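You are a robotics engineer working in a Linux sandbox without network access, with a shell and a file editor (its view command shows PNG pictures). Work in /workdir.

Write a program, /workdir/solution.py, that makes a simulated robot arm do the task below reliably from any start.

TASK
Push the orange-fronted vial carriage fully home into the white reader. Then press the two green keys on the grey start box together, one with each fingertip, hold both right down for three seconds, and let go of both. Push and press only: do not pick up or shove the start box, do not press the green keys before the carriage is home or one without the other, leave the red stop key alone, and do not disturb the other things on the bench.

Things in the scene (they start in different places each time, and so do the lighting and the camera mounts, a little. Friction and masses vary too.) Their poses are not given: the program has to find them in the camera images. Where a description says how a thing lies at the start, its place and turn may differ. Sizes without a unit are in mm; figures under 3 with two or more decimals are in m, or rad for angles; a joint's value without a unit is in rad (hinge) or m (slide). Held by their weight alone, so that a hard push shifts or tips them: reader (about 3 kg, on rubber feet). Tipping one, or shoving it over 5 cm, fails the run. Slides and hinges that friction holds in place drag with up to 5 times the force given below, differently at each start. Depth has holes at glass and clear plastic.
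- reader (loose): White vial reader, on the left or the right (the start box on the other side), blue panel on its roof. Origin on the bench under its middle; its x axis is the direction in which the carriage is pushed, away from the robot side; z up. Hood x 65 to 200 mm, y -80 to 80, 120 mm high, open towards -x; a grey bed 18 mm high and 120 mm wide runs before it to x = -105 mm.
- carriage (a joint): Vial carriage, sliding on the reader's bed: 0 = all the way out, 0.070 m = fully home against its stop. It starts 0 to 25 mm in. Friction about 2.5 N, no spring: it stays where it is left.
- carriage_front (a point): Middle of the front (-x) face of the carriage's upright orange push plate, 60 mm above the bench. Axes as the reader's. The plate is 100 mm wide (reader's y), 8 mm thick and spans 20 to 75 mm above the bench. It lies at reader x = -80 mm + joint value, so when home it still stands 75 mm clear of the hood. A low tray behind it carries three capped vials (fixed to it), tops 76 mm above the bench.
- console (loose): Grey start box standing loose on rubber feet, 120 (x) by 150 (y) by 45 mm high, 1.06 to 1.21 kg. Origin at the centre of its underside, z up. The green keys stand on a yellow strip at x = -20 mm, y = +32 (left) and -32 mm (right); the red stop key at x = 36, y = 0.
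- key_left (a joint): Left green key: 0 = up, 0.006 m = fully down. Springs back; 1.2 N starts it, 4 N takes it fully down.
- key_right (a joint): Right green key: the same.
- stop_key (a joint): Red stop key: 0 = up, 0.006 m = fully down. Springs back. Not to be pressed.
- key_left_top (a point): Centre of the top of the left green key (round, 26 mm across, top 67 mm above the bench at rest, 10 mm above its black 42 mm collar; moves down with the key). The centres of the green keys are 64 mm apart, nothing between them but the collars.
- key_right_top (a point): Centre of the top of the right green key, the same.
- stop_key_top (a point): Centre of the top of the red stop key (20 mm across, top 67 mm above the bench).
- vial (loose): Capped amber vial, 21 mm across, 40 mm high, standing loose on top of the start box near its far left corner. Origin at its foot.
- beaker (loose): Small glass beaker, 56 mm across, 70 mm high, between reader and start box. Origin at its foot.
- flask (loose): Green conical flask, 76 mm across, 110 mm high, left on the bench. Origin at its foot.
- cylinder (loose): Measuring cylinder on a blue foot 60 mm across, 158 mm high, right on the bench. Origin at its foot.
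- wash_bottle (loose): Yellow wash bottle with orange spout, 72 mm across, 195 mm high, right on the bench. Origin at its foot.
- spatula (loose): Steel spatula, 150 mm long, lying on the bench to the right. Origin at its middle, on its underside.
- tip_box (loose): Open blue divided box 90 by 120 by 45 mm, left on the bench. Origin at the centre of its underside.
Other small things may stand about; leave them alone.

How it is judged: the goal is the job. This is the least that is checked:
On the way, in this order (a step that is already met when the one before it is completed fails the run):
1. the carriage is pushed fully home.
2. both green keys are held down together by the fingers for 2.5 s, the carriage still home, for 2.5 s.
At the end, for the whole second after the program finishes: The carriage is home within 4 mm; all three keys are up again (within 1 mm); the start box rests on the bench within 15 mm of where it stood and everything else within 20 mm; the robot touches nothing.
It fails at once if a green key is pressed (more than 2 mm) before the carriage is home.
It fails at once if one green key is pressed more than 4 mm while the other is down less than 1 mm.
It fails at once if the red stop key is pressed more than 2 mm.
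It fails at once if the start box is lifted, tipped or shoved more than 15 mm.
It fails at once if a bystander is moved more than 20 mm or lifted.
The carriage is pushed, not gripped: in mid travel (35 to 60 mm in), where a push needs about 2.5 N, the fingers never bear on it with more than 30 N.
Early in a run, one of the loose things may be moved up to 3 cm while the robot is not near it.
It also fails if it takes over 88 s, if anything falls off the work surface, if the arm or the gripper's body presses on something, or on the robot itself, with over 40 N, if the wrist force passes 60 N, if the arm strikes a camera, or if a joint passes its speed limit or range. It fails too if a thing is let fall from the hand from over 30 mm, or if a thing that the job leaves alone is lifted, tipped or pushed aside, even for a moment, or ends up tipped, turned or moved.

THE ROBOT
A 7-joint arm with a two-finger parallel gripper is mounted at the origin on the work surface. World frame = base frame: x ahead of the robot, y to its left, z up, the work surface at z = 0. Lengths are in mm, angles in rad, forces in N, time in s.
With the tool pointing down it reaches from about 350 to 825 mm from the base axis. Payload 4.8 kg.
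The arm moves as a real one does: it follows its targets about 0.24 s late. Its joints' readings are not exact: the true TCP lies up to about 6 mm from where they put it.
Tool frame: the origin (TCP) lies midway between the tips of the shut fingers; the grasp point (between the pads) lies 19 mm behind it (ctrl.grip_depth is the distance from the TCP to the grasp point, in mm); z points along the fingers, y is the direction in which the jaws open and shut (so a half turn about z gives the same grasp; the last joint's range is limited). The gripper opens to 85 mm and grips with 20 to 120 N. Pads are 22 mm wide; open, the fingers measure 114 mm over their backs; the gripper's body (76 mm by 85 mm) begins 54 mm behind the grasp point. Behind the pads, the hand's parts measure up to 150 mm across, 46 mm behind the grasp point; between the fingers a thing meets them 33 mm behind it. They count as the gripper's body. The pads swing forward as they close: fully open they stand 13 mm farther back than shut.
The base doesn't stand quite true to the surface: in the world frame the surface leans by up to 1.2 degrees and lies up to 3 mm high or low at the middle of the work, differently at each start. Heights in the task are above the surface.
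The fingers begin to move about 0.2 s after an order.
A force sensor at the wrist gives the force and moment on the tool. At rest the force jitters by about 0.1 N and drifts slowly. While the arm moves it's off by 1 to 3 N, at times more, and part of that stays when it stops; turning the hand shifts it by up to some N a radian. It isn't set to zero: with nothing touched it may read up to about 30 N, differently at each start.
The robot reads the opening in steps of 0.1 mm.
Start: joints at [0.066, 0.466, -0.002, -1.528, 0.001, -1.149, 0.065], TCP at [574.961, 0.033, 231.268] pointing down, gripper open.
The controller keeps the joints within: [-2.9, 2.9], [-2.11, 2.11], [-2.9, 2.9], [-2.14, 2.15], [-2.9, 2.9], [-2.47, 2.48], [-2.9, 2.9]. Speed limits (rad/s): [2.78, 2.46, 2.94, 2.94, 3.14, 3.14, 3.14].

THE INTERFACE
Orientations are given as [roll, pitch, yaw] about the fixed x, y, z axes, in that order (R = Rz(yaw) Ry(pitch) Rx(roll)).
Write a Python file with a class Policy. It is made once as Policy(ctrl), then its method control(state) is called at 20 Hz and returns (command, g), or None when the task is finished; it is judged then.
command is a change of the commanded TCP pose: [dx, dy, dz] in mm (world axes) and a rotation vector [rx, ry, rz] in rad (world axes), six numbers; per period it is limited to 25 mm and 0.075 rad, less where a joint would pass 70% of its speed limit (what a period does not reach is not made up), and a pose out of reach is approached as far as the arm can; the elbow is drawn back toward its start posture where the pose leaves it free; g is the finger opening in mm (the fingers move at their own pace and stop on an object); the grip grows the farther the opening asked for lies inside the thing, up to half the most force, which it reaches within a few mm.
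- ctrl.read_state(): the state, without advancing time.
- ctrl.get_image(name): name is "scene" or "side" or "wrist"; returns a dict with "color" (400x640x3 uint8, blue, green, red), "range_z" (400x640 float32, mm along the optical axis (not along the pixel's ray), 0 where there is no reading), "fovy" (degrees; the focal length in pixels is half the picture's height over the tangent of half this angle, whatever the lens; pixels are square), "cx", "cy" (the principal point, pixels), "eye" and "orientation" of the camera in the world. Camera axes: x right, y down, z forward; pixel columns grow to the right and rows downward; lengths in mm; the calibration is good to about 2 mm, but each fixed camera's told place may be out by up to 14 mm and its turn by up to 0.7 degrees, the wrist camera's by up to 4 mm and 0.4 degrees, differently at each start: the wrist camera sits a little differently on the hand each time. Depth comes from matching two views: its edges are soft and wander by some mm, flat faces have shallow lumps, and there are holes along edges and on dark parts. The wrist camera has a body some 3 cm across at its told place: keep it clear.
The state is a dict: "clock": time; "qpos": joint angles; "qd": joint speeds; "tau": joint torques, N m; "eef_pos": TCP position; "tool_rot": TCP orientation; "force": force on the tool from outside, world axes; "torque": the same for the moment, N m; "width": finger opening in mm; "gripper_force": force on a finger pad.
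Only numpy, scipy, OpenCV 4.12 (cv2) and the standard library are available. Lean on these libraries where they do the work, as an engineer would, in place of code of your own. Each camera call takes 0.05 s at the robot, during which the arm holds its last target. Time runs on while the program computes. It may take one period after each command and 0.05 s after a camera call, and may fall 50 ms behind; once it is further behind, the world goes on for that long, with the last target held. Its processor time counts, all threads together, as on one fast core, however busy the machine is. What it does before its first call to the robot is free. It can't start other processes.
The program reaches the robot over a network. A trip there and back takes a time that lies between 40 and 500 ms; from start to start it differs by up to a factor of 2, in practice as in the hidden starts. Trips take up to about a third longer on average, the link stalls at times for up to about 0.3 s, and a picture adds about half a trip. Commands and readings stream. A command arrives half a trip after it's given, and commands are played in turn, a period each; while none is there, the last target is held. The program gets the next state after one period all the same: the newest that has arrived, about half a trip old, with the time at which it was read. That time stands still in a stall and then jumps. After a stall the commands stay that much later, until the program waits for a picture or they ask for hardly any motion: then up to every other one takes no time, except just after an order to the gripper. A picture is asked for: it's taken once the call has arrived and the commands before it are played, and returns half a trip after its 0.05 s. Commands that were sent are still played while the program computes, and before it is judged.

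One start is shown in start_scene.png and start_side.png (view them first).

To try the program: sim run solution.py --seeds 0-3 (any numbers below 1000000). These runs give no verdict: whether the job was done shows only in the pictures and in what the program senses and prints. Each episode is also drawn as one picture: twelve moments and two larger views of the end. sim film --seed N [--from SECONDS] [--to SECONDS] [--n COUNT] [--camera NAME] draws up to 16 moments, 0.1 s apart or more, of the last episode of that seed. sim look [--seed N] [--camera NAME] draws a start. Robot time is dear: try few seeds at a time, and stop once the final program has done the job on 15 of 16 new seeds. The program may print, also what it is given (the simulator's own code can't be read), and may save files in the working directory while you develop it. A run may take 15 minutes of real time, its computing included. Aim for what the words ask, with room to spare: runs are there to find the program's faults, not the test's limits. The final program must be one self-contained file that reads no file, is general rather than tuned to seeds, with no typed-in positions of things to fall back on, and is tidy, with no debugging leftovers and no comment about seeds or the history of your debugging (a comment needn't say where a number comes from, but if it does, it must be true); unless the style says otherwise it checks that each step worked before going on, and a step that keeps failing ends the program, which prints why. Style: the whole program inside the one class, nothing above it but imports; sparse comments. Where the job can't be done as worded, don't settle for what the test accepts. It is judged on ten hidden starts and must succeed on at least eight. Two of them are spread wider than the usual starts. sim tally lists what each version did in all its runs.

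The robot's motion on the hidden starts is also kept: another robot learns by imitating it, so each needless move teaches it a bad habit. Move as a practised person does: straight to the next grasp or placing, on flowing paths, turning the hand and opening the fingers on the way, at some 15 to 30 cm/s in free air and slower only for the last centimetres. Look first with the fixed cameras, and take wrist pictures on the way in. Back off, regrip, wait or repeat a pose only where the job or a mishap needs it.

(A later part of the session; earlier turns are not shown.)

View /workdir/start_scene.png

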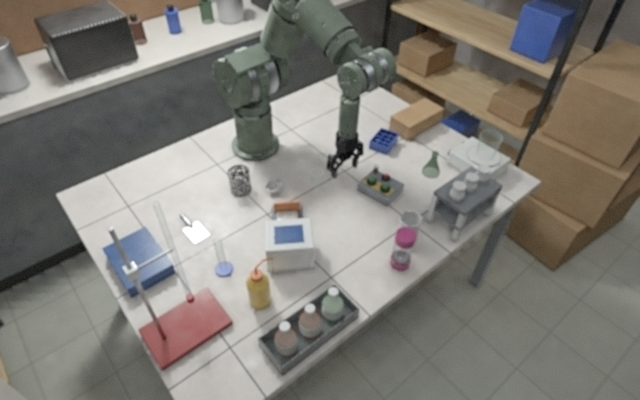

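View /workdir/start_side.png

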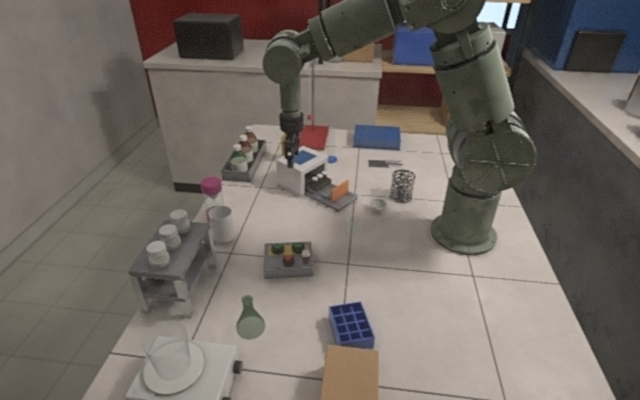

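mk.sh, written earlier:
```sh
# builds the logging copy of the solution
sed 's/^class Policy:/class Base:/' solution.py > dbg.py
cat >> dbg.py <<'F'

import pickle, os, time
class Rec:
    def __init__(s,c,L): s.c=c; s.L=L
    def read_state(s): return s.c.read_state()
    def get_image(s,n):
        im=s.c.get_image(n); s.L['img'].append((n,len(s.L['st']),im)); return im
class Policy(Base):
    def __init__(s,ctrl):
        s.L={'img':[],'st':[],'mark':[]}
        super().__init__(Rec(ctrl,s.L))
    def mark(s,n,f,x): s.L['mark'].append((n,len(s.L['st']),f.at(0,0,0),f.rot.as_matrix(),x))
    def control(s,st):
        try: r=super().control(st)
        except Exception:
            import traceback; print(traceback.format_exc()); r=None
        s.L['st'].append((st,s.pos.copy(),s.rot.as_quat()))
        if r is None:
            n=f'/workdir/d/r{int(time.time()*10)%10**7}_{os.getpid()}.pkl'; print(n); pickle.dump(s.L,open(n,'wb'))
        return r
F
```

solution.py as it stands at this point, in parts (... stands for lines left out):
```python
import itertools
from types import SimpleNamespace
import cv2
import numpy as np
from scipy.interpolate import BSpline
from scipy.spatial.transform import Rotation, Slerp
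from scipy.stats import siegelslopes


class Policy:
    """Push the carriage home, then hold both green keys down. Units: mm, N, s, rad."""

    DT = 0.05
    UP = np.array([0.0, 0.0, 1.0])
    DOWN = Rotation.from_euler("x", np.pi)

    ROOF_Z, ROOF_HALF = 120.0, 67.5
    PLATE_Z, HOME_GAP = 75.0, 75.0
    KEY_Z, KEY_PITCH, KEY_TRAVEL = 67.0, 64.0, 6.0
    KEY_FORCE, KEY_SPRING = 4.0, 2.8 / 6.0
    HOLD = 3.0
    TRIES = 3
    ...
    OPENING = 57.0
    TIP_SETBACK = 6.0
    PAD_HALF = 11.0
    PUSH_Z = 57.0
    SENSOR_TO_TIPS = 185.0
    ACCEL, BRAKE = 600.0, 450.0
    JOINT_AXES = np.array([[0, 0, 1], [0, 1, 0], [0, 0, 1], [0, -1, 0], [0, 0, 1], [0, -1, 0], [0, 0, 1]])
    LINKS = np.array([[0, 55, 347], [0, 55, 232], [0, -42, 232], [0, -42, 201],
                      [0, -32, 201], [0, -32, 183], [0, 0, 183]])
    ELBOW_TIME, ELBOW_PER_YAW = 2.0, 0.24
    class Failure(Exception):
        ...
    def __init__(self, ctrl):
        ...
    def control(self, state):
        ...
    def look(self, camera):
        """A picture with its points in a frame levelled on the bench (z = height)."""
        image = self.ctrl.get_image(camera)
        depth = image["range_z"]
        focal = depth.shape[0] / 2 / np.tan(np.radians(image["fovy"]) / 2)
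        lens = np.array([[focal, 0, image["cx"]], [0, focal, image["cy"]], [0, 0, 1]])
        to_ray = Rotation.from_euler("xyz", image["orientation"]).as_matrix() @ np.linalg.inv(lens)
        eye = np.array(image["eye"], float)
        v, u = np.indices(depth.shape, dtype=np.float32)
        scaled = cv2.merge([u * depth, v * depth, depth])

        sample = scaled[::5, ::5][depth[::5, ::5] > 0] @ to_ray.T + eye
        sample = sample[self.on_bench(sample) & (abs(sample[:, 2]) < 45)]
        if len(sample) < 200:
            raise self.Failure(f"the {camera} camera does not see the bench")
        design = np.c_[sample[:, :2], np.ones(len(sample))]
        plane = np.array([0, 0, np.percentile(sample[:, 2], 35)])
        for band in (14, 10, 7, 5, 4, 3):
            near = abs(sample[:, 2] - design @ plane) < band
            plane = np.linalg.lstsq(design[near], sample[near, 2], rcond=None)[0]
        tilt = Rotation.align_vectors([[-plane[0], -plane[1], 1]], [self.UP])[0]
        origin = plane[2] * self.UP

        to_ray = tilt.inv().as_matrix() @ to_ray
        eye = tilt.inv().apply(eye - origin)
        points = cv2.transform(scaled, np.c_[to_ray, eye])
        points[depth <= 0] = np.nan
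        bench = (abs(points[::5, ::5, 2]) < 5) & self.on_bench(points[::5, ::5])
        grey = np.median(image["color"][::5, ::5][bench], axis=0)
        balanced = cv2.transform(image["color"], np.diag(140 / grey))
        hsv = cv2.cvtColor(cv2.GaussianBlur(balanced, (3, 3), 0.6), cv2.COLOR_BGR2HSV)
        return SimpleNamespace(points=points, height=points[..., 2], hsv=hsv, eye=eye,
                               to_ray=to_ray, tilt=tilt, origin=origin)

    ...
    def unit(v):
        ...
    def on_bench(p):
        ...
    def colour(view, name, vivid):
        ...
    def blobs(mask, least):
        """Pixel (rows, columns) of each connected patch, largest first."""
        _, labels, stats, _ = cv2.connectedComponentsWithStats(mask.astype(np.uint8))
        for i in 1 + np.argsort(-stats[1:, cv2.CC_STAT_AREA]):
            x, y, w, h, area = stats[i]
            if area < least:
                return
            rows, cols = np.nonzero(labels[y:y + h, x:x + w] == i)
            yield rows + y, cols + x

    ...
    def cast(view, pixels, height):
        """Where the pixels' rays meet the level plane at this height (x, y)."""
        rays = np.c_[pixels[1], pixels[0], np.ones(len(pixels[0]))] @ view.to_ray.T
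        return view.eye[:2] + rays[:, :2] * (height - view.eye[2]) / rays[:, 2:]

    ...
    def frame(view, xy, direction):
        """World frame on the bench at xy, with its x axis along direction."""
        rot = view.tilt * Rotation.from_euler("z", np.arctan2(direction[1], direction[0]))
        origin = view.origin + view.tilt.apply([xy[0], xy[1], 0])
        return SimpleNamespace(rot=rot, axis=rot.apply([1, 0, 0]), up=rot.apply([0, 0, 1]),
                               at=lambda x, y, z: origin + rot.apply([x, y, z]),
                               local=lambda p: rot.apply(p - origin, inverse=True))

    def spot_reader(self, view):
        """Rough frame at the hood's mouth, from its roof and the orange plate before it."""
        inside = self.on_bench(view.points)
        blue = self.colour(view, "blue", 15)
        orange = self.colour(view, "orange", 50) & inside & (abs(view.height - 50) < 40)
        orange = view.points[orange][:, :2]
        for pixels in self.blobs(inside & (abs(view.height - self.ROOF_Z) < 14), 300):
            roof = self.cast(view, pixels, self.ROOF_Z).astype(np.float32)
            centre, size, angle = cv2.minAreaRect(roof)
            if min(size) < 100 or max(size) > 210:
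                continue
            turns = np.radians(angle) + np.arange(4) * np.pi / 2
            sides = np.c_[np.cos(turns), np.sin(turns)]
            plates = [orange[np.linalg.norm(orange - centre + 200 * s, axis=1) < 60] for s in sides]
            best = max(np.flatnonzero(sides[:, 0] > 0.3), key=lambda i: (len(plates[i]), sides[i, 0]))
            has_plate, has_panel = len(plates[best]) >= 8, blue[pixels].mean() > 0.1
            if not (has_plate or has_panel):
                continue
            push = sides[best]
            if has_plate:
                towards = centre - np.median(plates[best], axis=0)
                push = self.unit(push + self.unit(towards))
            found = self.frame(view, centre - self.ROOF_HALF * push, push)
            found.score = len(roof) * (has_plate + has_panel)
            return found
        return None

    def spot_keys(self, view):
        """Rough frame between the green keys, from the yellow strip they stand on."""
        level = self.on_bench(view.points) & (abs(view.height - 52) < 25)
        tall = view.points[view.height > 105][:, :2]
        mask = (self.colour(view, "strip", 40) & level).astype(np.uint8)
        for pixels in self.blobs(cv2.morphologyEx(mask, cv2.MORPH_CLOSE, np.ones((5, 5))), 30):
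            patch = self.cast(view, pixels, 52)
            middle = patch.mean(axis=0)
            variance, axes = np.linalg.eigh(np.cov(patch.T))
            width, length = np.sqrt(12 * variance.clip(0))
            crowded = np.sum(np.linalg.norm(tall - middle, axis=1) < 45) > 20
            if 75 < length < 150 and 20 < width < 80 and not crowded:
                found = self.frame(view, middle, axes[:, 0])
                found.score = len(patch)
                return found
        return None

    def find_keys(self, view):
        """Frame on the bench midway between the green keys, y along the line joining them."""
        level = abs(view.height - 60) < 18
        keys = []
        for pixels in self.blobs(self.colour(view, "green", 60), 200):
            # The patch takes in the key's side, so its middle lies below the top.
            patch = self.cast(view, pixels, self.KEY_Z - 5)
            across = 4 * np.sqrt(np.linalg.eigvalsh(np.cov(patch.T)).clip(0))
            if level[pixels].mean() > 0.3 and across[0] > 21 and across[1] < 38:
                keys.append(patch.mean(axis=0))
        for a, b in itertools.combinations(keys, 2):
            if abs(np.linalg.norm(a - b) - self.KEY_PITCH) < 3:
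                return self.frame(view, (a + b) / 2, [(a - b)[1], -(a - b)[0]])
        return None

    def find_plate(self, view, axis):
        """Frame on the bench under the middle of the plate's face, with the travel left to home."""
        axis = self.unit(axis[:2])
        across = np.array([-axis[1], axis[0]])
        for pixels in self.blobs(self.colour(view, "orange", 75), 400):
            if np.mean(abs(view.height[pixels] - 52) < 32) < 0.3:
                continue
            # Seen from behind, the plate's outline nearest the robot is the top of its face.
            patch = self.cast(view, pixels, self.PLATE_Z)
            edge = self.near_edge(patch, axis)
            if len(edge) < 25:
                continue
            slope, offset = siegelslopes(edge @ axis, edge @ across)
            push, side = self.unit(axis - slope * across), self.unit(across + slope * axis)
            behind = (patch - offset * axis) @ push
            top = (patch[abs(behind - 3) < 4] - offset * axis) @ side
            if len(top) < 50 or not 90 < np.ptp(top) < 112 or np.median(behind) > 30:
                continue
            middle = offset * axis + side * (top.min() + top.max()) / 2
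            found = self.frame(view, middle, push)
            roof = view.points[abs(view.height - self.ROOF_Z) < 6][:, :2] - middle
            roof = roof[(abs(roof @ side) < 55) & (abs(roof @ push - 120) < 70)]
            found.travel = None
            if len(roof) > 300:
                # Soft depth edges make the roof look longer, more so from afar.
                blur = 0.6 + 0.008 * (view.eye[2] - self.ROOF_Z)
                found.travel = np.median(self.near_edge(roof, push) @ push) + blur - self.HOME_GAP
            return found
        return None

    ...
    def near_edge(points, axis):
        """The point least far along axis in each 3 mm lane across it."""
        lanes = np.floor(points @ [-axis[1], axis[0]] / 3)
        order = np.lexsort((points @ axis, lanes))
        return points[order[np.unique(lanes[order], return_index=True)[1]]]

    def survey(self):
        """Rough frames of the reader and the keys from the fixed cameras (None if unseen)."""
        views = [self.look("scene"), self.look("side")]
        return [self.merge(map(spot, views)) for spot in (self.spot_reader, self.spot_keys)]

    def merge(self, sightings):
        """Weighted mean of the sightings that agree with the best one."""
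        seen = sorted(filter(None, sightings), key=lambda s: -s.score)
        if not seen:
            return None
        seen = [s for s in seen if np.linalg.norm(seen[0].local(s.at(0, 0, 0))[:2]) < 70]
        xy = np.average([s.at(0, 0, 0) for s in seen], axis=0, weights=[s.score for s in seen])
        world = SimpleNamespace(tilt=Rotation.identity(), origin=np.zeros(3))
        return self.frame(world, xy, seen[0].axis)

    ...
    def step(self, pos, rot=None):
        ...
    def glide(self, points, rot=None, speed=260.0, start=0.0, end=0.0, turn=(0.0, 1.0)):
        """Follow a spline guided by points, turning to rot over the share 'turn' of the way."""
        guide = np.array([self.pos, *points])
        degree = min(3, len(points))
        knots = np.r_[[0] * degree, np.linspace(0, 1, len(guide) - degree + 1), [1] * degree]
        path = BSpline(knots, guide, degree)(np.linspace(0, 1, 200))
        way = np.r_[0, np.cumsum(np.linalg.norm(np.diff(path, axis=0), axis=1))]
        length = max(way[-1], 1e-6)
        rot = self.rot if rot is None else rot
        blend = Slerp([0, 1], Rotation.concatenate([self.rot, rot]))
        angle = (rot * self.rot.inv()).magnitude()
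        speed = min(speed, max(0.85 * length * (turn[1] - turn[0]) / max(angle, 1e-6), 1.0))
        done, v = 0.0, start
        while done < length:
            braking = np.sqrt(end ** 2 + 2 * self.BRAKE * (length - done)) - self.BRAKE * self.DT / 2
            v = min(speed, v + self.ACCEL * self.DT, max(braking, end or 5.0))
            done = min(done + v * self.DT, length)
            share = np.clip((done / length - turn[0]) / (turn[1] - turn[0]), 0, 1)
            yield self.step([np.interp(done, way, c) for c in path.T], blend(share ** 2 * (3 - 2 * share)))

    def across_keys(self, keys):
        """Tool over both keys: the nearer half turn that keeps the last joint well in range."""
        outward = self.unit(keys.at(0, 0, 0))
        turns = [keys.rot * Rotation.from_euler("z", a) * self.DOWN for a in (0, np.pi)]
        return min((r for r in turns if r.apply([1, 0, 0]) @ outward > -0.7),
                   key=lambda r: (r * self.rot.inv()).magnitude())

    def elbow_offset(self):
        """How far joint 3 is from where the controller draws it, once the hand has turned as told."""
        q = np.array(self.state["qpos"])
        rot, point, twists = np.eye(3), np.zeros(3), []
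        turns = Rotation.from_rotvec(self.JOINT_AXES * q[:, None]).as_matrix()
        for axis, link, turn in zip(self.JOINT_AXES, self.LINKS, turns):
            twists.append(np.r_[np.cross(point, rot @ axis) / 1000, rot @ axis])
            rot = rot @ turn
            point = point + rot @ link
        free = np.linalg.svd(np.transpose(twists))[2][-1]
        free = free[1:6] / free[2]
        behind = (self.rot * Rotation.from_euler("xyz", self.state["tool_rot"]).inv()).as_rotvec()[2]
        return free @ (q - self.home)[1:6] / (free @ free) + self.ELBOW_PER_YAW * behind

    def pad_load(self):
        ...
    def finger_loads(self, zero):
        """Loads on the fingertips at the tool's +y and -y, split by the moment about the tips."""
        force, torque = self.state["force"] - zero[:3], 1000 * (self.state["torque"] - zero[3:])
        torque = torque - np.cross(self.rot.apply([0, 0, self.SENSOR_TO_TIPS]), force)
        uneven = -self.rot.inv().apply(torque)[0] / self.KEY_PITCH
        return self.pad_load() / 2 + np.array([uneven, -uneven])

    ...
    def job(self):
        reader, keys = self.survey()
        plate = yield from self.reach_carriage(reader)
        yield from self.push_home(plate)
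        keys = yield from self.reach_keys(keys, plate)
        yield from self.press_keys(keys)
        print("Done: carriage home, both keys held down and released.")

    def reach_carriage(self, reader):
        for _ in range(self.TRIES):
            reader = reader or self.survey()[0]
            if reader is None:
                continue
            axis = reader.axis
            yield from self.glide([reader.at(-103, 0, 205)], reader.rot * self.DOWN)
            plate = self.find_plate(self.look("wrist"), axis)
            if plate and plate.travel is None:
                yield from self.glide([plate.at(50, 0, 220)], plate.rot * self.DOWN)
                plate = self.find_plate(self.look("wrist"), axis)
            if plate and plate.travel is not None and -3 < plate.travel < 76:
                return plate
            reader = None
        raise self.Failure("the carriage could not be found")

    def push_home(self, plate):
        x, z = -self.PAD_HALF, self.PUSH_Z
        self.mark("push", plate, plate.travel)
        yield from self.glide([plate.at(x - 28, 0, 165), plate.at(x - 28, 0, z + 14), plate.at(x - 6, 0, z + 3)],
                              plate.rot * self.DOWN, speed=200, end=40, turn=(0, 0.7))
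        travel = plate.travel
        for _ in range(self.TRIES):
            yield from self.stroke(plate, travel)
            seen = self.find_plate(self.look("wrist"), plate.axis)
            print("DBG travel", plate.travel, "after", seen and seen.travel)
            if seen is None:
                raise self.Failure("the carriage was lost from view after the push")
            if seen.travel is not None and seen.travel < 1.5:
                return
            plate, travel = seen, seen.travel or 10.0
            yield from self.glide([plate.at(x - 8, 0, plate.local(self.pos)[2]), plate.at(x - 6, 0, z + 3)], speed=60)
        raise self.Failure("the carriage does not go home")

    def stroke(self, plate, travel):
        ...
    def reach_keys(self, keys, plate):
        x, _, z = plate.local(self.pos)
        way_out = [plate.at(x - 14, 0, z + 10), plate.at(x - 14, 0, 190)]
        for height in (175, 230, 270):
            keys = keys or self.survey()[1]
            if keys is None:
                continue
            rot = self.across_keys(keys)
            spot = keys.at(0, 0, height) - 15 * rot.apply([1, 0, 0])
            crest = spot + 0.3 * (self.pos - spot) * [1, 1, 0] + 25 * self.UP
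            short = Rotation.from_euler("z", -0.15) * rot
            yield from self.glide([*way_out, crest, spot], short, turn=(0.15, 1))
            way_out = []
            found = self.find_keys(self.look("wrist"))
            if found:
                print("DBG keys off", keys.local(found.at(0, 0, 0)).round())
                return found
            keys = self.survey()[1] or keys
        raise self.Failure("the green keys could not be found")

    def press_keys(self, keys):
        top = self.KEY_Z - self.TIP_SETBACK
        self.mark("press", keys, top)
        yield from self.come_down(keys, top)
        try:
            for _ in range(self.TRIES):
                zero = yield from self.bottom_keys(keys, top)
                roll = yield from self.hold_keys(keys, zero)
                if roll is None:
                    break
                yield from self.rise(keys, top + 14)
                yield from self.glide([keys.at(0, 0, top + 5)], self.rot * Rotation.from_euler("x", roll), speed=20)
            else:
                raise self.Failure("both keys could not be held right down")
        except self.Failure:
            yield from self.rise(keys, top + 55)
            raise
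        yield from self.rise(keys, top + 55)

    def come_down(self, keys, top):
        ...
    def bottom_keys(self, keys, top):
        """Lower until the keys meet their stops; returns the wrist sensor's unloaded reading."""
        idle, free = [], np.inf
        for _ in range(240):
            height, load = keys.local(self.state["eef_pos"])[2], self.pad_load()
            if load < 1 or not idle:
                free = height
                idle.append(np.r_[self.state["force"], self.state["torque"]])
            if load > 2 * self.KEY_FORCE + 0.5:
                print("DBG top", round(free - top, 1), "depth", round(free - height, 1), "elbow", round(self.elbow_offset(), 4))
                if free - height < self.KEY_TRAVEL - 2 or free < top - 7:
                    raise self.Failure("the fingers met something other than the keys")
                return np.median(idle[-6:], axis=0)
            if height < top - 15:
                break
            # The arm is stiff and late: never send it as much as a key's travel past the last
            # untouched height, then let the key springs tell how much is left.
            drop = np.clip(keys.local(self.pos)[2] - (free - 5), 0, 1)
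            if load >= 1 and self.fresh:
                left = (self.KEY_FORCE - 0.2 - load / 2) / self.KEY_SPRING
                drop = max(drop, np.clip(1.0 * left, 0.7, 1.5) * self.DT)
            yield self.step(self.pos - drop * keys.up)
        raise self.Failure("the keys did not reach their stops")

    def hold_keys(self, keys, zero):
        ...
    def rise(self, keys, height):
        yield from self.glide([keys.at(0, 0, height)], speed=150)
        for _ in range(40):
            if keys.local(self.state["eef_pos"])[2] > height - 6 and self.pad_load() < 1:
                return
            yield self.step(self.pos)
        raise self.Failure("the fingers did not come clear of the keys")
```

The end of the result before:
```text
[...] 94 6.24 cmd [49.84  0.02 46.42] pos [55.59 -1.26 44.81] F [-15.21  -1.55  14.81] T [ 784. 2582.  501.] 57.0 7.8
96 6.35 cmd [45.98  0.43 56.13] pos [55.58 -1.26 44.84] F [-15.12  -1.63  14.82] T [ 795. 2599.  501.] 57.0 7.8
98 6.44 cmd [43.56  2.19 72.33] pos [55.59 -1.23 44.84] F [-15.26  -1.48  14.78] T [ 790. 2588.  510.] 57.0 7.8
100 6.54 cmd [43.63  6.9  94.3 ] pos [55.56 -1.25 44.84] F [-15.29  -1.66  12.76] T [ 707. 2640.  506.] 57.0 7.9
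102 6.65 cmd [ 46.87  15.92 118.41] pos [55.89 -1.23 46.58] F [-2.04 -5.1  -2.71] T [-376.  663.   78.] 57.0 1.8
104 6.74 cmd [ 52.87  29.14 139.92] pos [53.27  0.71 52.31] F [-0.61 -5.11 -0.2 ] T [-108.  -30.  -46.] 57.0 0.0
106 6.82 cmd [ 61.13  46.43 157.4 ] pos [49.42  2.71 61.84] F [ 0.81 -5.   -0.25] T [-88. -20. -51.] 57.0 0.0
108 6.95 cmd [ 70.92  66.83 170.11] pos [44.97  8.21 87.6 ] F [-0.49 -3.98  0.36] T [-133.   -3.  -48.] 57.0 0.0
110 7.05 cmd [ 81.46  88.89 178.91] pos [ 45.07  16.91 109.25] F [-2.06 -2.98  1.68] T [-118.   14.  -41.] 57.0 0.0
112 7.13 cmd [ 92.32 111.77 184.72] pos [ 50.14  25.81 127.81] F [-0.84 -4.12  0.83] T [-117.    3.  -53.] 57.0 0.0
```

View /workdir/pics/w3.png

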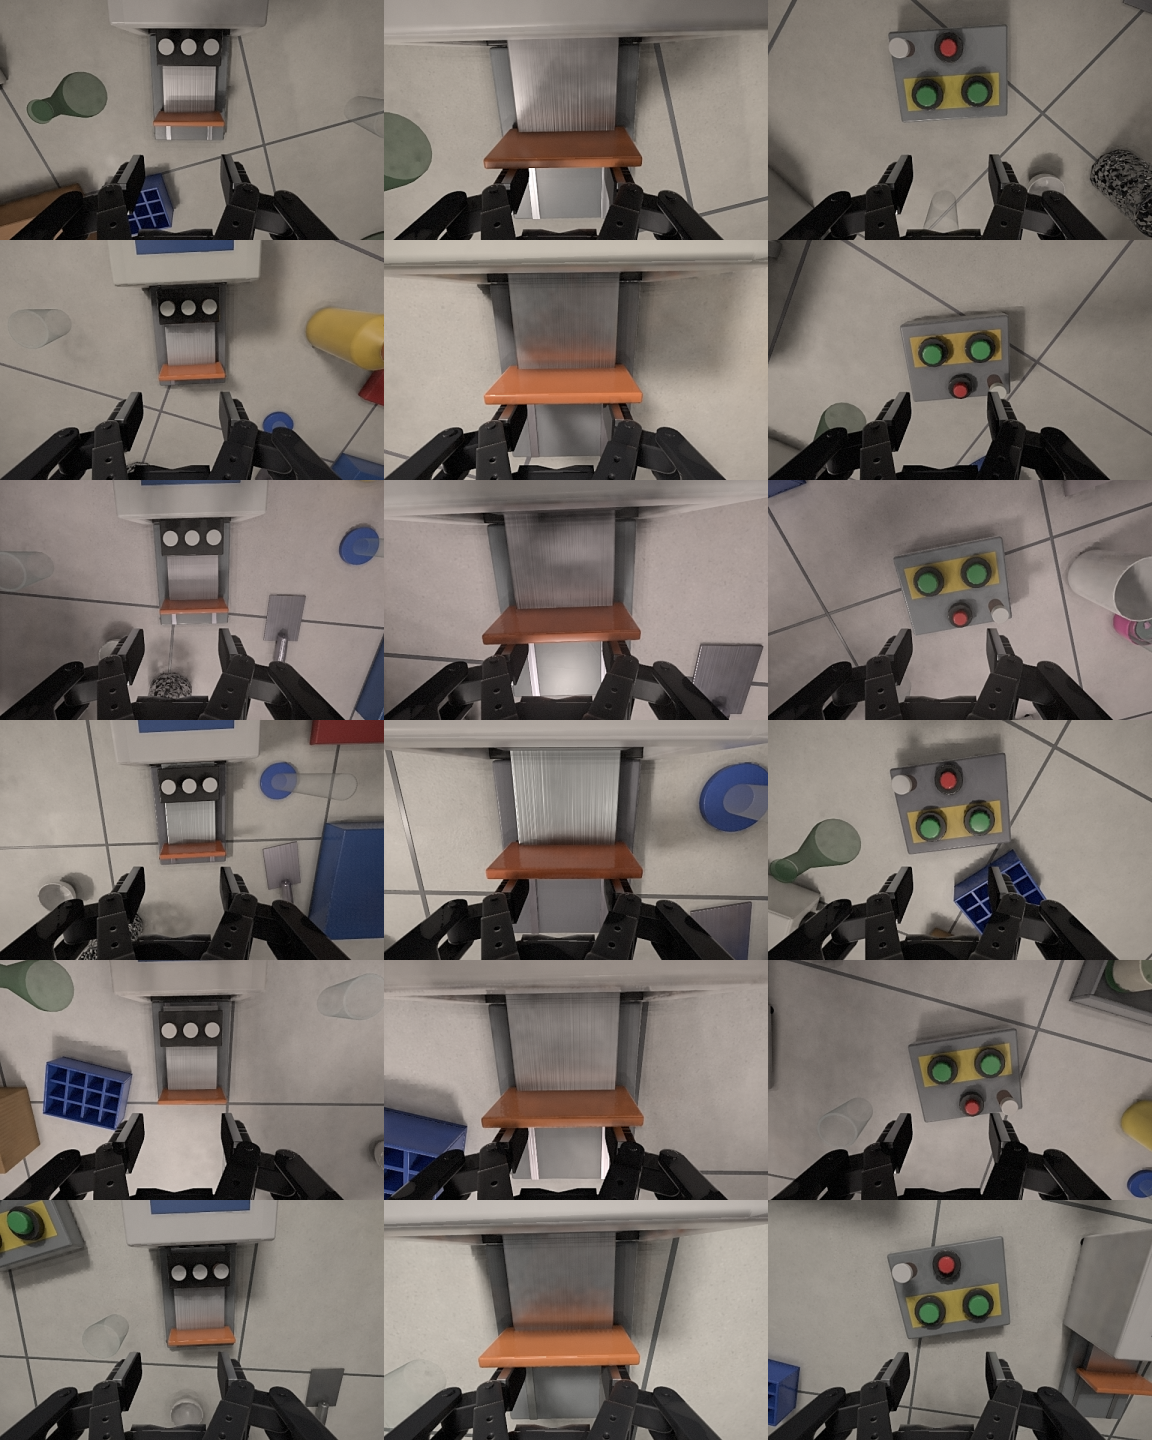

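```bash
cd /workdir; cat > solution.py <<'E'
import itertools
from types import SimpleNamespace

import cv2
import numpy as np
from scipy.interpolate import BSpline
from scipy.spatial.transform import Rotation, Slerp
from scipy.stats import siegelslopes


class Policy:
    """Push the carriage home, then hold both green keys down. Units: mm, N, s, rad."""

    DT = 0.05
    TRIES = 3
    ACCEL, BRAKE = 600.0, 450.0
    UP = np.array([0.0, 0.0, 1.0])
    DOWN = Rotation.from_euler("x", np.pi)

    ROOF_Z, ROOF_HALF = 120.0, 67.5
    PLATE_Z, HOME_GAP = 75.0, 75.0
    KEY_Z, KEY_PITCH, KEY_TRAVEL = 67.0, 64.0, 6.0
    KEY_FORCE, KEY_SPRING = 4.0, 2.8 / 6.0
    HOLD = 3.0

    # One opening serves both jobs: it puts a fingertip on the middle of each key.
    OPENING = 57.0
    PAD_HALF, TIP_SETBACK, SENSOR_TO_TIPS = 11.0, 4.5, 185.0
    PUSH_Z = 60.0

    JOINT_AXES = np.array([[0, 0, 1], [0, 1, 0], [0, 0, 1], [0, -1, 0], [0, 0, 1], [0, -1, 0], [0, 0, 1]])
    LINKS = np.array([[0, 55, 347], [0, 55, 232], [0, -42, 232], [0, -42, 201],
                      [0, -32, 201], [0, -32, 183], [0, 0, 183]])
    ELBOW_TIME, ELBOW_PER_YAW = 2.0, 0.24

    class Failure(Exception):
        pass

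    def __init__(self, ctrl):
        self.ctrl = ctrl
        self.state = ctrl.read_state()
        self.fresh = True
        self.start_posture = np.array(self.state["qpos"])
        self.pos = np.array(self.state["eef_pos"], float)
        self.rot = Rotation.from_euler("xyz", self.state["tool_rot"])
        self.steps = self.job()

    def control(self, state):
        self.fresh = state["clock"] > self.state["clock"]
        self.state = state
        try:
            return next(self.steps, None)
        except self.Failure as why:
            print("Stopped:", why)
            return None

    def job(self):
        reader, keys = self.survey()
        plate = yield from self.reach_carriage(reader)
        yield from self.push_home(plate)
        keys = yield from self.reach_keys(keys, plate)
        yield from self.press_keys(keys)
        print("Done: carriage home, both keys held down and released.")

    # ---- carriage ----

    def reach_carriage(self, reader):
        for height in (205, 245, 285):
            reader = reader or self.survey()[0]
            if reader is None:
                continue
            yield from self.glide([reader.at(-103, 0, height)], reader.rot * self.DOWN)
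            plate = self.find_plate(self.look("wrist"), reader.axis)
            if plate and plate.travel is None:
                yield from self.glide([plate.at(55, 0, 220)], plate.rot * self.DOWN)
                plate = self.find_plate(self.look("wrist"), plate.axis)
            if plate and plate.travel is not None and 0 < plate.travel < 78:
                return plate
            reader = self.survey()[0] or reader
        raise self.Failure("the carriage could not be found")

    def push_home(self, plate):
        touch, travel, z = -self.PAD_HALF, plate.travel, self.PUSH_Z
        hook = [plate.at(touch - 28, 0, 165), plate.at(touch - 28, 0, z + 11), plate.at(touch - 6, 0, z)]
        yield from self.glide(hook, plate.rot * self.DOWN, speed=200, end=40, turn=(0, 0.7))
        for _ in range(self.TRIES):
            touch = yield from self.stroke(plate, touch, travel)
            plate = self.find_plate(self.look("wrist"), plate.axis)
            if plate is None:
                raise self.Failure("the carriage was lost from view after the push")
            # The hood only comes into view with the carriage nearly home.
            travel = 10.0 if plate.travel is None else plate.travel
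            if travel < 1.8:
                return
            height = plate.local(self.pos)[2]
            yield from self.glide([plate.at(touch - 10, 0, height), plate.at(touch - 6, 0, z)], speed=60)
        raise self.Failure("the carriage does not go home")

    def stroke(self, plate, touch, travel):
        """Push to the stop and ease off; returns the TCP's x where the fingers met the plate.

        The carriage can drag more than the reader's feet hold, so the fingers slide down the
        plate as they push: their friction presses the reader onto the bench.
        """
        free, drags = -np.inf, []
        for _ in range(300):
            x, load = plate.local(self.state["eef_pos"])[0], self.pad_load()
            if not drags:
                if load < 0.5:
                    free = x
                else:
                    touch = np.clip(touch, free, x)
                    drags.append(load)
            elif x < touch + travel - 4:
                drags.append(load)
            home = touch + travel
            sent, _, height = plate.local(self.pos)
            felt = drags and x > home - 5 and load > np.median(drags) + 1.8
            if felt or load > 24 or x > home + 3 or sent > home + 8:
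                break
            left = home - sent - (3 if drags else 7)
            meeting = sent < touch + 8
            speed = np.clip(5 * left, 1.6 * self.fresh, 40 if meeting else 60)
            sink = max(min(0.8 * speed, 2.0), speed * (0.45 if meeting else 0.15)) if height > 32 else 0
            yield self.step(self.pos + (speed * plate.axis - sink * plate.up) * self.DT)
        yield self.step(self.pos - 4 * plate.axis)
        return touch

    # ---- keys ----

    def reach_keys(self, keys, plate):
        x, _, z = plate.local(self.pos)
        way_out = [plate.at(x - 14, 0, z + 10), plate.at(x - 14, 0, 190)]
        for height in (175, 230, 270):
            keys = keys or self.survey()[1]
            if keys is None:
                continue
            # The last of the hand's turn is left for the way down.
            rot = Rotation.from_euler("z", -0.15) * self.across_keys(keys)
            spot = keys.at(0, 0, height) - 15 * rot.apply([1, 0, 0])
            crest = spot + 0.3 * (self.pos - spot) * [1, 1, 0] + 25 * self.UP
            yield from self.glide([*way_out, crest, spot], rot, turn=(0.15, 1))
            way_out = []
            found = self.find_keys(self.look("wrist"))
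            if found:
                return found
            keys = self.survey()[1] or keys
        raise self.Failure("the green keys could not be found")

    def across_keys(self, keys):
        """Tool over both keys: the nearer half turn that keeps the last joint well in range."""
        outward = self.unit(keys.at(0, 0, 0))
        turns = [keys.rot * Rotation.from_euler("z", a) * self.DOWN for a in (0, np.pi)]
        heading = self.rot.apply([1, 0, 0])
        usable = [r for r in turns if r.apply([1, 0, 0]) @ outward > -0.7 or r.apply([1, 0, 0]) @ heading > 0.9]
        return max(usable, key=lambda r: r.apply([1, 0, 0]) @ heading)

    def press_keys(self, keys):
        top = self.KEY_Z - self.TIP_SETBACK
        yield from self.come_down(keys, top)
        try:
            for _ in range(self.TRIES):
                zero = yield from self.bottom_keys(keys, top)
                roll = yield from self.hold_keys(keys, zero)
                if roll is None:
                    break
                yield from self.rise(keys, top + 14)
                level = self.rot * Rotation.from_euler("x", roll)
                yield from self.glide([keys.at(0, 0, top + 5)], level, speed=20)
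            else:
                raise self.Failure("both keys could not be held right down")
        except self.Failure:
            yield from self.rise(keys, top + 55)
            raise
        yield from self.rise(keys, top + 55)

    def come_down(self, keys, top):
        """Descend to just over the keys, ending with a small turn that settles the elbow.

        An elbow swinging back from below its rest angle reverses the shoulder, whose friction
        then lets the hand sink hard onto the keys. Turning anticlockwise takes that swing away.
        """
        aligned = self.across_keys(keys)
        yaw = (self.rot * aligned.inv()).as_rotvec()[2]
        first = np.clip(yaw, -0.2, 0)
        offset = (self.elbow_offset() + self.ELBOW_PER_YAW * (first - yaw)) * np.exp(-0.9 / self.ELBOW_TIME)
        for seconds in np.arange(0.6, 3.5, 0.1):
            fade = np.exp(-seconds / 2 / self.ELBOW_TIME)
            last = max(first + (0.008 - offset * fade ** 2) / (self.ELBOW_PER_YAW * fade), 0)
            if last < 0.18 and last - first < 0.35 * seconds:
                break
        first, last = (Rotation.from_rotvec(a * keys.up) * aligned for a in (first, min(last, 0.18)))
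        slow = 16 / seconds
        yield from self.glide([keys.at(0, 0, top + h) for h in (70, 45, 21)], first,
                              speed=180, end=slow, turn=(0, 0.8))
        yield from self.glide([keys.at(0, 0, top + 5)], last, speed=slow, start=slow, end=slow)

    def bottom_keys(self, keys, top):
        """Lower until the keys meet their stops; returns the wrist sensor's unloaded reading."""
        idle, free = [], None
        for _ in range(240):
            height, load = keys.local(self.state["eef_pos"])[2], self.pad_load()
            left = np.clip((self.KEY_FORCE - 0.2 - load / 2) / self.KEY_SPRING, 0, self.KEY_TRAVEL)
            if load < 1 or not idle:
                free = height + self.KEY_TRAVEL - left
                idle.append(np.r_[self.state["force"], self.state["torque"]])
            if load > 2 * self.KEY_FORCE + 0.5:
                if free - height < self.KEY_TRAVEL - 2:
                    raise self.Failure("the fingers met something other than the keys")
                return np.median(idle[-6:], axis=0)
            if free < top - 9:
                raise self.Failure("the fingers missed the keys")
            # The arm is stiff and late: hurry only to less than a key's travel below the last
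            # untouched height, then let the key springs tell how much is left.
            drop = np.clip(keys.local(self.pos)[2] - (free - 5), 0, 1)
            if load >= 1 and self.fresh:
                drop = max(drop, np.clip(left, 0.7, 1.5) * self.DT)
            yield self.step(self.pos - drop * keys.up)
        raise self.Failure("the keys did not reach their stops")

    def hold_keys(self, keys, zero):
        """Hold with each fingertip loaded beyond its key's spring.

        Returns None after the full time, else the roll of the hand that would even the loads.
        """
        start, since = self.state["clock"], None
        while True:
            loads, now = self.finger_loads(zero), self.state["clock"]
            since = (since or now) if loads.min() > self.KEY_FORCE + 0.5 else None
            if since and now - since >= self.HOLD:
                return None
            if loads.sum() > 36 or (not since and now - start > 5):
                return np.clip((loads[1] - loads[0]) / 3000, -0.007, 0.007)
            least, most = (14, 22) if loads.min() > 6 else (26, 28)
            trim = 0.025 * max(least - loads.sum(), 0) - 0.1 * max(loads.sum() - most, 0)
            yield self.step(self.pos - trim * self.DT * self.fresh * keys.up)

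    def rise(self, keys, height):
        yield from self.glide([keys.at(0, 0, height)], speed=150)
        for _ in range(40):
            if keys.local(self.state["eef_pos"])[2] > height - 6 and self.pad_load() < 1:
                return
            yield self.step(self.pos)
        raise self.Failure("the fingers did not come clear of the keys")

    # ---- moving and feeling ----

    def step(self, pos, rot=None):
        rot = self.rot if rot is None else rot
        command = np.r_[pos - self.pos, (rot * self.rot.inv()).as_rotvec()]
        self.pos, self.rot = np.array(pos, float), rot
        return command, self.OPENING

    def glide(self, points, rot=None, speed=260.0, start=0.0, end=0.0, turn=(0.0, 1.0)):
        """Follow a spline guided by points, turning to rot over the share 'turn' of the way."""
        guide = np.array([self.pos, *points])
        degree = min(3, len(points))
        knots = np.r_[[0] * degree, np.linspace(0, 1, len(guide) - degree + 1), [1] * degree]
        path = BSpline(knots, guide, degree)(np.linspace(0, 1, 200))
        way = np.r_[0, np.cumsum(np.linalg.norm(np.diff(path, axis=0), axis=1))]
        length = max(way[-1], 1e-3)
        rot = self.rot if rot is None else rot
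        blend = Slerp([0, 1], Rotation.concatenate([self.rot, rot]))
        angle = max((rot * self.rot.inv()).magnitude(), 1e-9)
        speed = min(speed, 0.85 * length * (turn[1] - turn[0]) / angle)
        done, v = 0.0, start
        while done < length:
            braking = np.sqrt(end ** 2 + 2 * self.BRAKE * (length - done)) - self.BRAKE * self.DT / 2
            v = min(speed, v + self.ACCEL * self.DT, max(braking, end or 5.0))
            done = min(done + v * self.DT, length)
            share = np.clip((done / length - turn[0]) / (turn[1] - turn[0]), 0, 1)
            eased = min(share ** 2 * (3 - 2 * share), 1.0)
            yield self.step([np.interp(done, way, c) for c in path.T], blend(eased))

    def pad_load(self):
        return 2 * self.state["gripper_force"]

    def finger_loads(self, zero):
        """Loads on the fingertips at the tool's +y and -y, split by the moment about the tips."""
        force, torque = self.state["force"] - zero[:3], 1000 * (self.state["torque"] - zero[3:])
        torque = torque - np.cross(self.rot.apply([0, 0, self.SENSOR_TO_TIPS]), force)
        uneven = -self.rot.inv().apply(torque)[0] / self.KEY_PITCH
        return self.pad_load() / 2 + np.array([uneven, -uneven])

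    def elbow_offset(self):
        """How far joint 3 is from where the controller draws it, once the hand has turned as told."""
        q = np.array(self.state["qpos"])
        rot, point, twists = np.eye(3), np.zeros(3), []
        turns = Rotation.from_rotvec(self.JOINT_AXES * q[:, None]).as_matrix()
        for axis, link, turn in zip(self.JOINT_AXES, self.LINKS, turns):
            twists.append(np.r_[np.cross(point, rot @ axis) / 1000, rot @ axis])
            rot = rot @ turn
            point = point + rot @ link
        swing = np.linalg.svd(np.transpose(twists))[2][-1]
        swing = swing[1:6] / swing[2]
        behind = (self.rot * Rotation.from_euler("xyz", self.state["tool_rot"]).inv()).as_rotvec()[2]
        return swing @ (q - self.start_posture)[1:6] / (swing @ swing) + self.ELBOW_PER_YAW * behind

    # ---- seeing ----

    def look(self, camera):
        """A picture, colour balanced on the bench, with its points in a frame levelled on it."""
        image = self.ctrl.get_image(camera)
        depth = image["range_z"]
        focal = depth.shape[0] / 2 / np.tan(np.radians(image["fovy"]) / 2)
        lens = np.array([[focal, 0, image["cx"]], [0, focal, image["cy"]], [0, 0, 1]])
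        to_ray = Rotation.from_euler("xyz", image["orientation"]).as_matrix() @ np.linalg.inv(lens)
        eye = np.array(image["eye"], float)
        v, u = np.indices(depth.shape, dtype=np.float32)
        scaled = cv2.merge([u * depth, v * depth, depth])

        sample = scaled[::5, ::5] @ to_ray.T + eye
        low = (depth[::5, ::5] > 0) & self.on_bench(sample) & (abs(sample[..., 2]) < 45)
        if low.sum() < 200:
            raise self.Failure(f"the {camera} camera does not see the bench")
        sample, shades = sample[low], image["color"][::5, ::5][low]
        design = np.c_[sample[:, :2], np.ones(len(sample))]
        plane = np.array([0, 0, np.percentile(sample[:, 2], 35)])
        for band in (14, 10, 7, 5, 4, 3):
            near = abs(sample[:, 2] - design @ plane) < band
            plane = np.linalg.lstsq(design[near], sample[near, 2], rcond=None)[0]
        tilt = Rotation.align_vectors([[-plane[0], -plane[1], 1]], [self.UP])[0]
        origin = plane[2] * self.UP

        to_ray = tilt.inv().as_matrix() @ to_ray
        eye = tilt.inv().apply(eye - origin)
        points = cv2.transform(scaled, np.c_[to_ray, eye])
        points[depth <= 0] = np.nan
        balanced = cv2.transform(image["color"], np.diag(140 / np.median(shades[near], axis=0)))
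        hsv = cv2.cvtColor(cv2.GaussianBlur(balanced, (3, 3), 0.6), cv2.COLOR_BGR2HSV)
        return SimpleNamespace(points=points, height=points[..., 2], hsv=hsv, eye=eye,
                               to_ray=to_ray, tilt=tilt, origin=origin)

    def survey(self):
        """Rough frames of the reader and the keys from the fixed cameras (None if unseen)."""
        views = [self.look("scene"), self.look("side")]
        return [self.merge(map(spot, views)) for spot in (self.spot_reader, self.spot_keys)]

    def merge(self, sightings):
        """Weighted mean of the sightings that agree with the best one."""
        seen = sorted(filter(None, sightings), key=lambda s: -s.score)
        if not seen:
            return None
        seen = [s for s in seen if np.linalg.norm(seen[0].local(s.at(0, 0, 0))[:2]) < 70]
        xy = np.average([s.at(0, 0, 0) for s in seen], axis=0, weights=[s.score for s in seen])
        world = SimpleNamespace(tilt=Rotation.identity(), origin=np.zeros(3))
        return self.frame(world, xy, seen[0].axis)

    def spot_reader(self, view):
        """Rough frame at the hood's mouth, from its roof and the orange plate before it."""
        inside = self.on_bench(view.points)
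        blue = self.colour(view, "blue", 15)
        orange = self.colour(view, "orange", 50) & inside & (abs(view.height - 50) < 40)
        orange = view.points[orange][:, :2]
        for pixels in self.blobs(inside & (abs(view.height - self.ROOF_Z) < 14), 300):
            roof = self.cast(view, pixels, self.ROOF_Z).astype(np.float32)
            centre, size, angle = cv2.minAreaRect(roof)
            if min(size) < 100 or max(size) > 210:
                continue
            turns = np.radians(angle) + np.arange(4) * np.pi / 2
            sides = np.c_[np.cos(turns), np.sin(turns)]
            plates = [orange[np.linalg.norm(orange - centre + 200 * s, axis=1) < 60] for s in sides]
            best = max(np.flatnonzero(sides[:, 0] > 0.3), key=lambda i: (len(plates[i]), sides[i, 0]))
            has_plate, has_panel = len(plates[best]) >= 8, bool(blue[pixels].mean() > 0.1)
            if not (has_plate or has_panel):
                continue
            push = sides[best]
            if has_plate:
                push = self.unit(push + self.unit(centre - np.median(plates[best], axis=0)))
            found = self.frame(view, centre - self.ROOF_HALF * push, push)
            found.score = len(roof) * (has_plate + has_panel)
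            return found
        return None

    def spot_keys(self, view):
        """Rough frame between the green keys, from the yellow strip they stand on."""
        level = self.on_bench(view.points) & (abs(view.height - 52) < 25)
        tall = view.points[view.height > 105][:, :2]
        mask = (self.colour(view, "yellow to green", 40) & level).astype(np.uint8)
        for pixels in self.blobs(cv2.morphologyEx(mask, cv2.MORPH_CLOSE, np.ones((5, 5))), 30):
            patch = self.cast(view, pixels, 52)
            middle = patch.mean(axis=0)
            variance, axes = np.linalg.eigh(np.cov(patch.T))
            width, length = np.sqrt(12 * variance.clip(0))
            # A slice of something taller, such as a bottle, has points above it.
            above = np.sum(np.linalg.norm(tall - middle, axis=1) < 45)
            if 75 < length < 150 and 20 < width < 80 and above <= 20:
                found = self.frame(view, middle, axes[:, 0])
                found.score = len(patch)
                return found
        return None

    def find_plate(self, view, axis):
        """Frame on the bench under the middle of the plate's face, with the travel left to home."""
        axis = self.unit(axis[:2])
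        across = np.array([-axis[1], axis[0]])
        for pixels in self.blobs(self.colour(view, "orange", 75), 400):
            if np.mean(abs(view.height[pixels] - 52) < 32) < 0.3:
                continue
            # Seen from behind, the plate's outline nearest the robot is the top of its face.
            patch = self.cast(view, pixels, self.PLATE_Z)
            edge = self.near_edge(patch, axis)
            if len(edge) < 25:
                continue
            slope, offset = siegelslopes(edge @ axis, edge @ across)
            push, side = self.unit(axis - slope * across), self.unit(across + slope * axis)
            behind = (patch - offset * axis) @ push
            top = (patch[abs(behind - 3) < 4] - offset * axis) @ side
            if len(top) < 50 or not 90 < np.ptp(top) < 112 or np.median(behind) > 30:
                continue
            middle = offset * axis + side * (top.min() + top.max()) / 2
            found = self.frame(view, middle, push)
            roof = view.points[abs(view.height - self.ROOF_Z) < 6][:, :2] - middle
            roof = roof[(abs(roof @ side) < 55) & (abs(roof @ push - 120) < 70)]
            found.travel = None
            if len(roof) > 300:
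                # Soft depth edges make the roof look longer, more so from afar.
                blur = 1.0 + 0.003 * (view.eye[2] - self.ROOF_Z)
                found.travel = np.median(self.near_edge(roof, push) @ push) + blur - self.HOME_GAP
            return found
        return None

    def find_keys(self, view):
        """Frame on the bench midway between the green keys, y along the line joining them."""
        level = abs(view.height - 60) < 18
        keys = []
        for pixels in self.blobs(self.colour(view, "green", 60), 200):
            # The patch takes in the key's side, so its middle lies below the top.
            patch = self.cast(view, pixels, self.KEY_Z - 5)
            size = 4 * np.sqrt(np.linalg.eigvalsh(np.cov(patch.T)).clip(0))
            if level[pixels].mean() > 0.3 and size[0] > 21 and size[1] < 38:
                keys.append(patch.mean(axis=0))
        for a, b in itertools.combinations(keys, 2):
            if abs(np.linalg.norm(a - b) - self.KEY_PITCH) < 3:
                return self.frame(view, (a + b) / 2, [(a - b)[1], -(a - b)[0]])
        return None

    @staticmethod
    def unit(v):
        return v / np.linalg.norm(v)

    @staticmethod
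    def on_bench(p):
        return (p[..., 0] > 200) & (p[..., 0] < 950) & (abs(p[..., 1]) < 600)

    @staticmethod
    def colour(view, name, vivid):
        first, last = {"orange": (176, 18), "yellow to green": (19, 88),
                       "green": (48, 88), "blue": (98, 130)}[name]
        hue, saturation, value = cv2.split(view.hsv)
        in_range = (np.arange(256) - first) % 180 <= (last - first) % 180
        return in_range[hue] & (saturation >= vivid) & (value >= 30)

    @staticmethod
    def blobs(mask, least):
        """Pixel (rows, columns) of each connected patch, largest first."""
        _, labels, stats, _ = cv2.connectedComponentsWithStats(mask.astype(np.uint8))
        for i in 1 + np.argsort(-stats[1:, cv2.CC_STAT_AREA]):
            x, y, w, h, area = stats[i]
            if area < least:
                return
            rows, cols = np.nonzero(labels[y:y + h, x:x + w] == i)
            yield rows + y, cols + x

    @staticmethod
    def cast(view, pixels, height):
        """Where the pixels' rays meet the level plane at this height (x, y)."""
        rays = np.c_[pixels[1], pixels[0], np.ones(len(pixels[0]))] @ view.to_ray.T
        return view.eye[:2] + rays[:, :2] * (height - view.eye[2]) / rays[:, 2:]

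    @staticmethod
    def near_edge(points, axis):
        """The point least far along axis in each 3 mm lane across it."""
        lanes = np.floor(points @ [-axis[1], axis[0]] / 3)
        order = np.lexsort((points @ axis, lanes))
        return points[order[np.unique(lanes[order], return_index=True)[1]]]

    @staticmethod
    def frame(view, xy, direction):
        """World frame on the bench at xy, with its x axis along direction."""
        rot = view.tilt * Rotation.from_euler("z", np.arctan2(direction[1], direction[0]))
        origin = view.origin + view.tilt.apply([xy[0], xy[1], 0])
        return SimpleNamespace(rot=rot, axis=rot.apply([1, 0, 0]), up=rot.apply([0, 0, 1]),
                               at=lambda x, y, z: origin + rot.apply([x, y, z]),
                               local=lambda p: rot.apply(p - origin, inverse=True))
E
cat >> mk.sh <<'E'
cat >> dbg.py <<'F'
    def push_home(s,p): s.mark('push',p,p.travel); yield from super().push_home(p)
    def press_keys(s,k): s.mark('press',k,62.5); yield from super().press_keys(k)
    def survey(s):
        views=[s.look('scene'),s.look('side')]; R=[[f(v) for v in views] for f in (s.spot_reader,s.spot_keys)]
        s.rough=[s.merge(r) for r in R]; print('seen',[[x and x.score for x in r] for r in R],[r and r.at(0,0,0)[:2].round().tolist() for r in s.rough]); return s.rough
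    def stroke(s,p,t,tr):
        t=yield from super().stroke(p,t,tr); print('stop %.1f touch %.1f load %.1f'%(p.local(s.state['eef_pos'])[0]-t-tr,t,s.pad_load()),end=' '); return t
    def find_plate(s,v,a):
        r=super().find_plate(v,a); print('travel',r and r.travel and round(r.travel,1),end=' ')
        if r and r.travel and r.travel>30: print('off',s.rough[0].local(r.at(r.travel+75,0,0)).round()[:2],end=' ')
        return r
    def find_keys(s,v):
        r=super().find_keys(v); print('\nkeys off',r and s.rough[1].local(r.at(0,0,0)).round()[:2],end=' '); return r
    def hold_keys(s,k,z):
        t=s.state['clock']; print('bottom %.1f elbow %.4f'%(k.local(s.state['eef_pos'])[2]-56.3,s.elbow_offset()),end=' ')
        r=yield from super().hold_keys(k,z); print('held' if r is None else 'REDO',s.finger_loads(z).round(1),round(s.state['clock']-t,1)); return r
F
E
sh mk.sh; sim run dbg.py --seeds 6,10-16 | grep -v -e drawn -e printed
```

```text
seed 6: ran (21.46 s)
  peaks (forces smoothed over 0.04 s; joint_speed as a share of its limit): {'wrist_N': 35.95, 'joint_speed': 0.19}
    /workdir/d/r2236158_16937.pkl
    seen [[1962, 3340], [297, 234]] [[552.0, 282.0], [689.0, -98.0]]
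    travel 71.3 off [ -2. -20.] stop -0.7 touch -11.0 load 17.5 travel -0.2 
    keys off [12.  1.] bottom -2.0 elbow 0.0042 held [10.7  7.5] 3.5
    Done: carriage home, both keys held down and released.
seed 10: ran (21.21 s)
  peaks (forces smoothed over 0.04 s; joint_speed as a share of its limit): {'wrist_N': 22.46, 'joint_speed': 0.27}
    /workdir/d/r2236165_16940.pkl
    seen [[2364, 2164], [None, 73]] [[622.0, 112.0], [521.0, -184.0]]
    travel 57.1 off [ -7. -23.] stop 0.2 touch -10.6 load 13.1 travel -0.1 
    keys off [-10.  38.] bottom 3.7 elbow 0.0023 held [13.3  7.3] 3.9
    Done: carriage home, both keys held down and released.
seed 11: ran (21.4 s)
  peaks (forces smoothed over 0.04 s; joint_speed as a share of its limit): {'wrist_N': 27.47, 'joint_speed': 0.24}
    /workdir/d/r2236162_16939.pkl
    seen [[1936, 3616], [312, 120]] [[575.0, 308.0], [503.0, -293.0]]
    travel 54.7 off [-10.  -5.] stop 1.1 touch -9.6 load 10.4 travel -0.1 
    keys off [  5. -13.] bottom 0.9 elbow 0.0085 held [ 6.3 17.5] 4.5
    Done: carriage home, both keys held down and released.
seed 12: ran (20.52 s, 0.06 s of it while the program computed)
  peaks (forces smoothed over 0.04 s; joint_speed as a share of its limit): {'wrist_N': 22.13, 'joint_speed': 0.18}
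    /workdir/d/r2236160_16941.pkl
    seen [[3162, None], [200, 295]] [[576.0, -339.0], [572.0, 281.0]]
    travel 69.3 off [-20.   8.] stop -2.2 touch -11.0 load 15.4 travel -0.1 
    keys off [16. 10.] bottom -3.2 elbow 0.0196 held [11.9  8. ] 3.1
    Done: carriage home, both keys held down and released.
seed 13: ran (12.32 s)
  peaks (forces smoothed over 0.04 s; joint_speed as a share of its limit): {'wrist_N': 18.83, 'joint_speed': 0.35}
    /workdir/d/r2236580_17852.pkl
    seen [[2884, 1554], [198, 554]] [[634.0, -162.0], [547.0, 323.0]]
    travel 68.7 off [-3. -4.] stop -1.7 touch -11.0 load 10.3 travel -0.2 
    keys off None seen [[2886, None], [None, None]] [[643.0, -167.0], None]
    Traceback (most recent call last):
      File "/workdir/dbg.py", line 501, in control
        try: r=super().control(st)
               ~~~~~~~~~~~~~~~^^^^
      File "/workdir/dbg.py", line 52, in control
        return next(self.steps, None)
      File "/workdir/dbg.py", line 61, in job
        keys = yield from self.reach_keys(keys, plate)
               ^^^^^^^^^^^^^^^^^^^^^^^^^^^^^^^^^^^^^^^
      File "/workdir/dbg.py", line 144, in reach_keys
        found = self.find_keys(self.look("wrist"))
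      File "/workdir/dbg.py", line 519, in find_keys
        r=super().find_keys(v); print('\nkeys off',r and s.rough[1].local(r.at(0,0,0)).round()[:2],end=' '); return r
                                                         ^^^^^^^^^^^^^^^^
    AttributeError: 'NoneType' object has no attribute 'local'
seed 14: ran (20.37 s)
  peaks (forces smoothed over 0.04 s; joint_speed as a share of its limit): {'wrist_N': 27.77, 'joint_speed': 0.33}
    /workdir/d/r2236588_17855.pkl
    seen [[2936, 1630], [None, None]] [[667.0, -141.0], None]
    travel 55.9 off [-13.  -6.] stop -1.7 touch -9.0 load 9.4 travel 0.7 seen [[2836, 1582], [191, 439]] [[666.0, -140.0], [516.0, 154.0]]
    
    keys off [14. -8.] bottom -0.2 elbow 0.0386 held [12.3 10.7] 3.6
    Done: carriage home, both keys held down and released.
seed 15: ran (23.37 s, 0.06 s of it while the program computed)
  peaks (forces smoothed over 0.04 s; joint_speed as a share of its limit): {'wrist_N': 19.97, 'joint_speed': 0.26}
    /workdir/d/r2236621_17858.pkl
    seen [[None, 3524], [408, 134]] [[598.0, 345.0], [604.0, -282.0]]
    travel 58.1 off [14. -7.] stop -0.2 touch -10.7 load 12.9 travel 0.7 
    keys off [5. 2.] bottom -2.0 elbow 0.0047 held [8.1 7.7] 3.2
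    Done: carriage home, both keys held down and released.
seed 16: ran (22.71 s)
  peaks (forces smoothed over 0.04 s; joint_speed as a share of its limit): {'wrist_N': 30.77, 'joint_speed': 0.19}
    /workdir/d/r2236633_17861.pkl
    seen [[3350, None], [167, 295]] [[609.0, -360.0], [467.0, 238.0]]
    travel 66.7 off [-20.  -5.] stop 0.6 touch -11.0 load 9.2 travel -0.9 
    keys off [ 11. -30.] bottom -3.1 elbow 0.0476 held [ 6.5 16.7] 3.3
    Done: carriage home, both keys held down and released.
8 run
```

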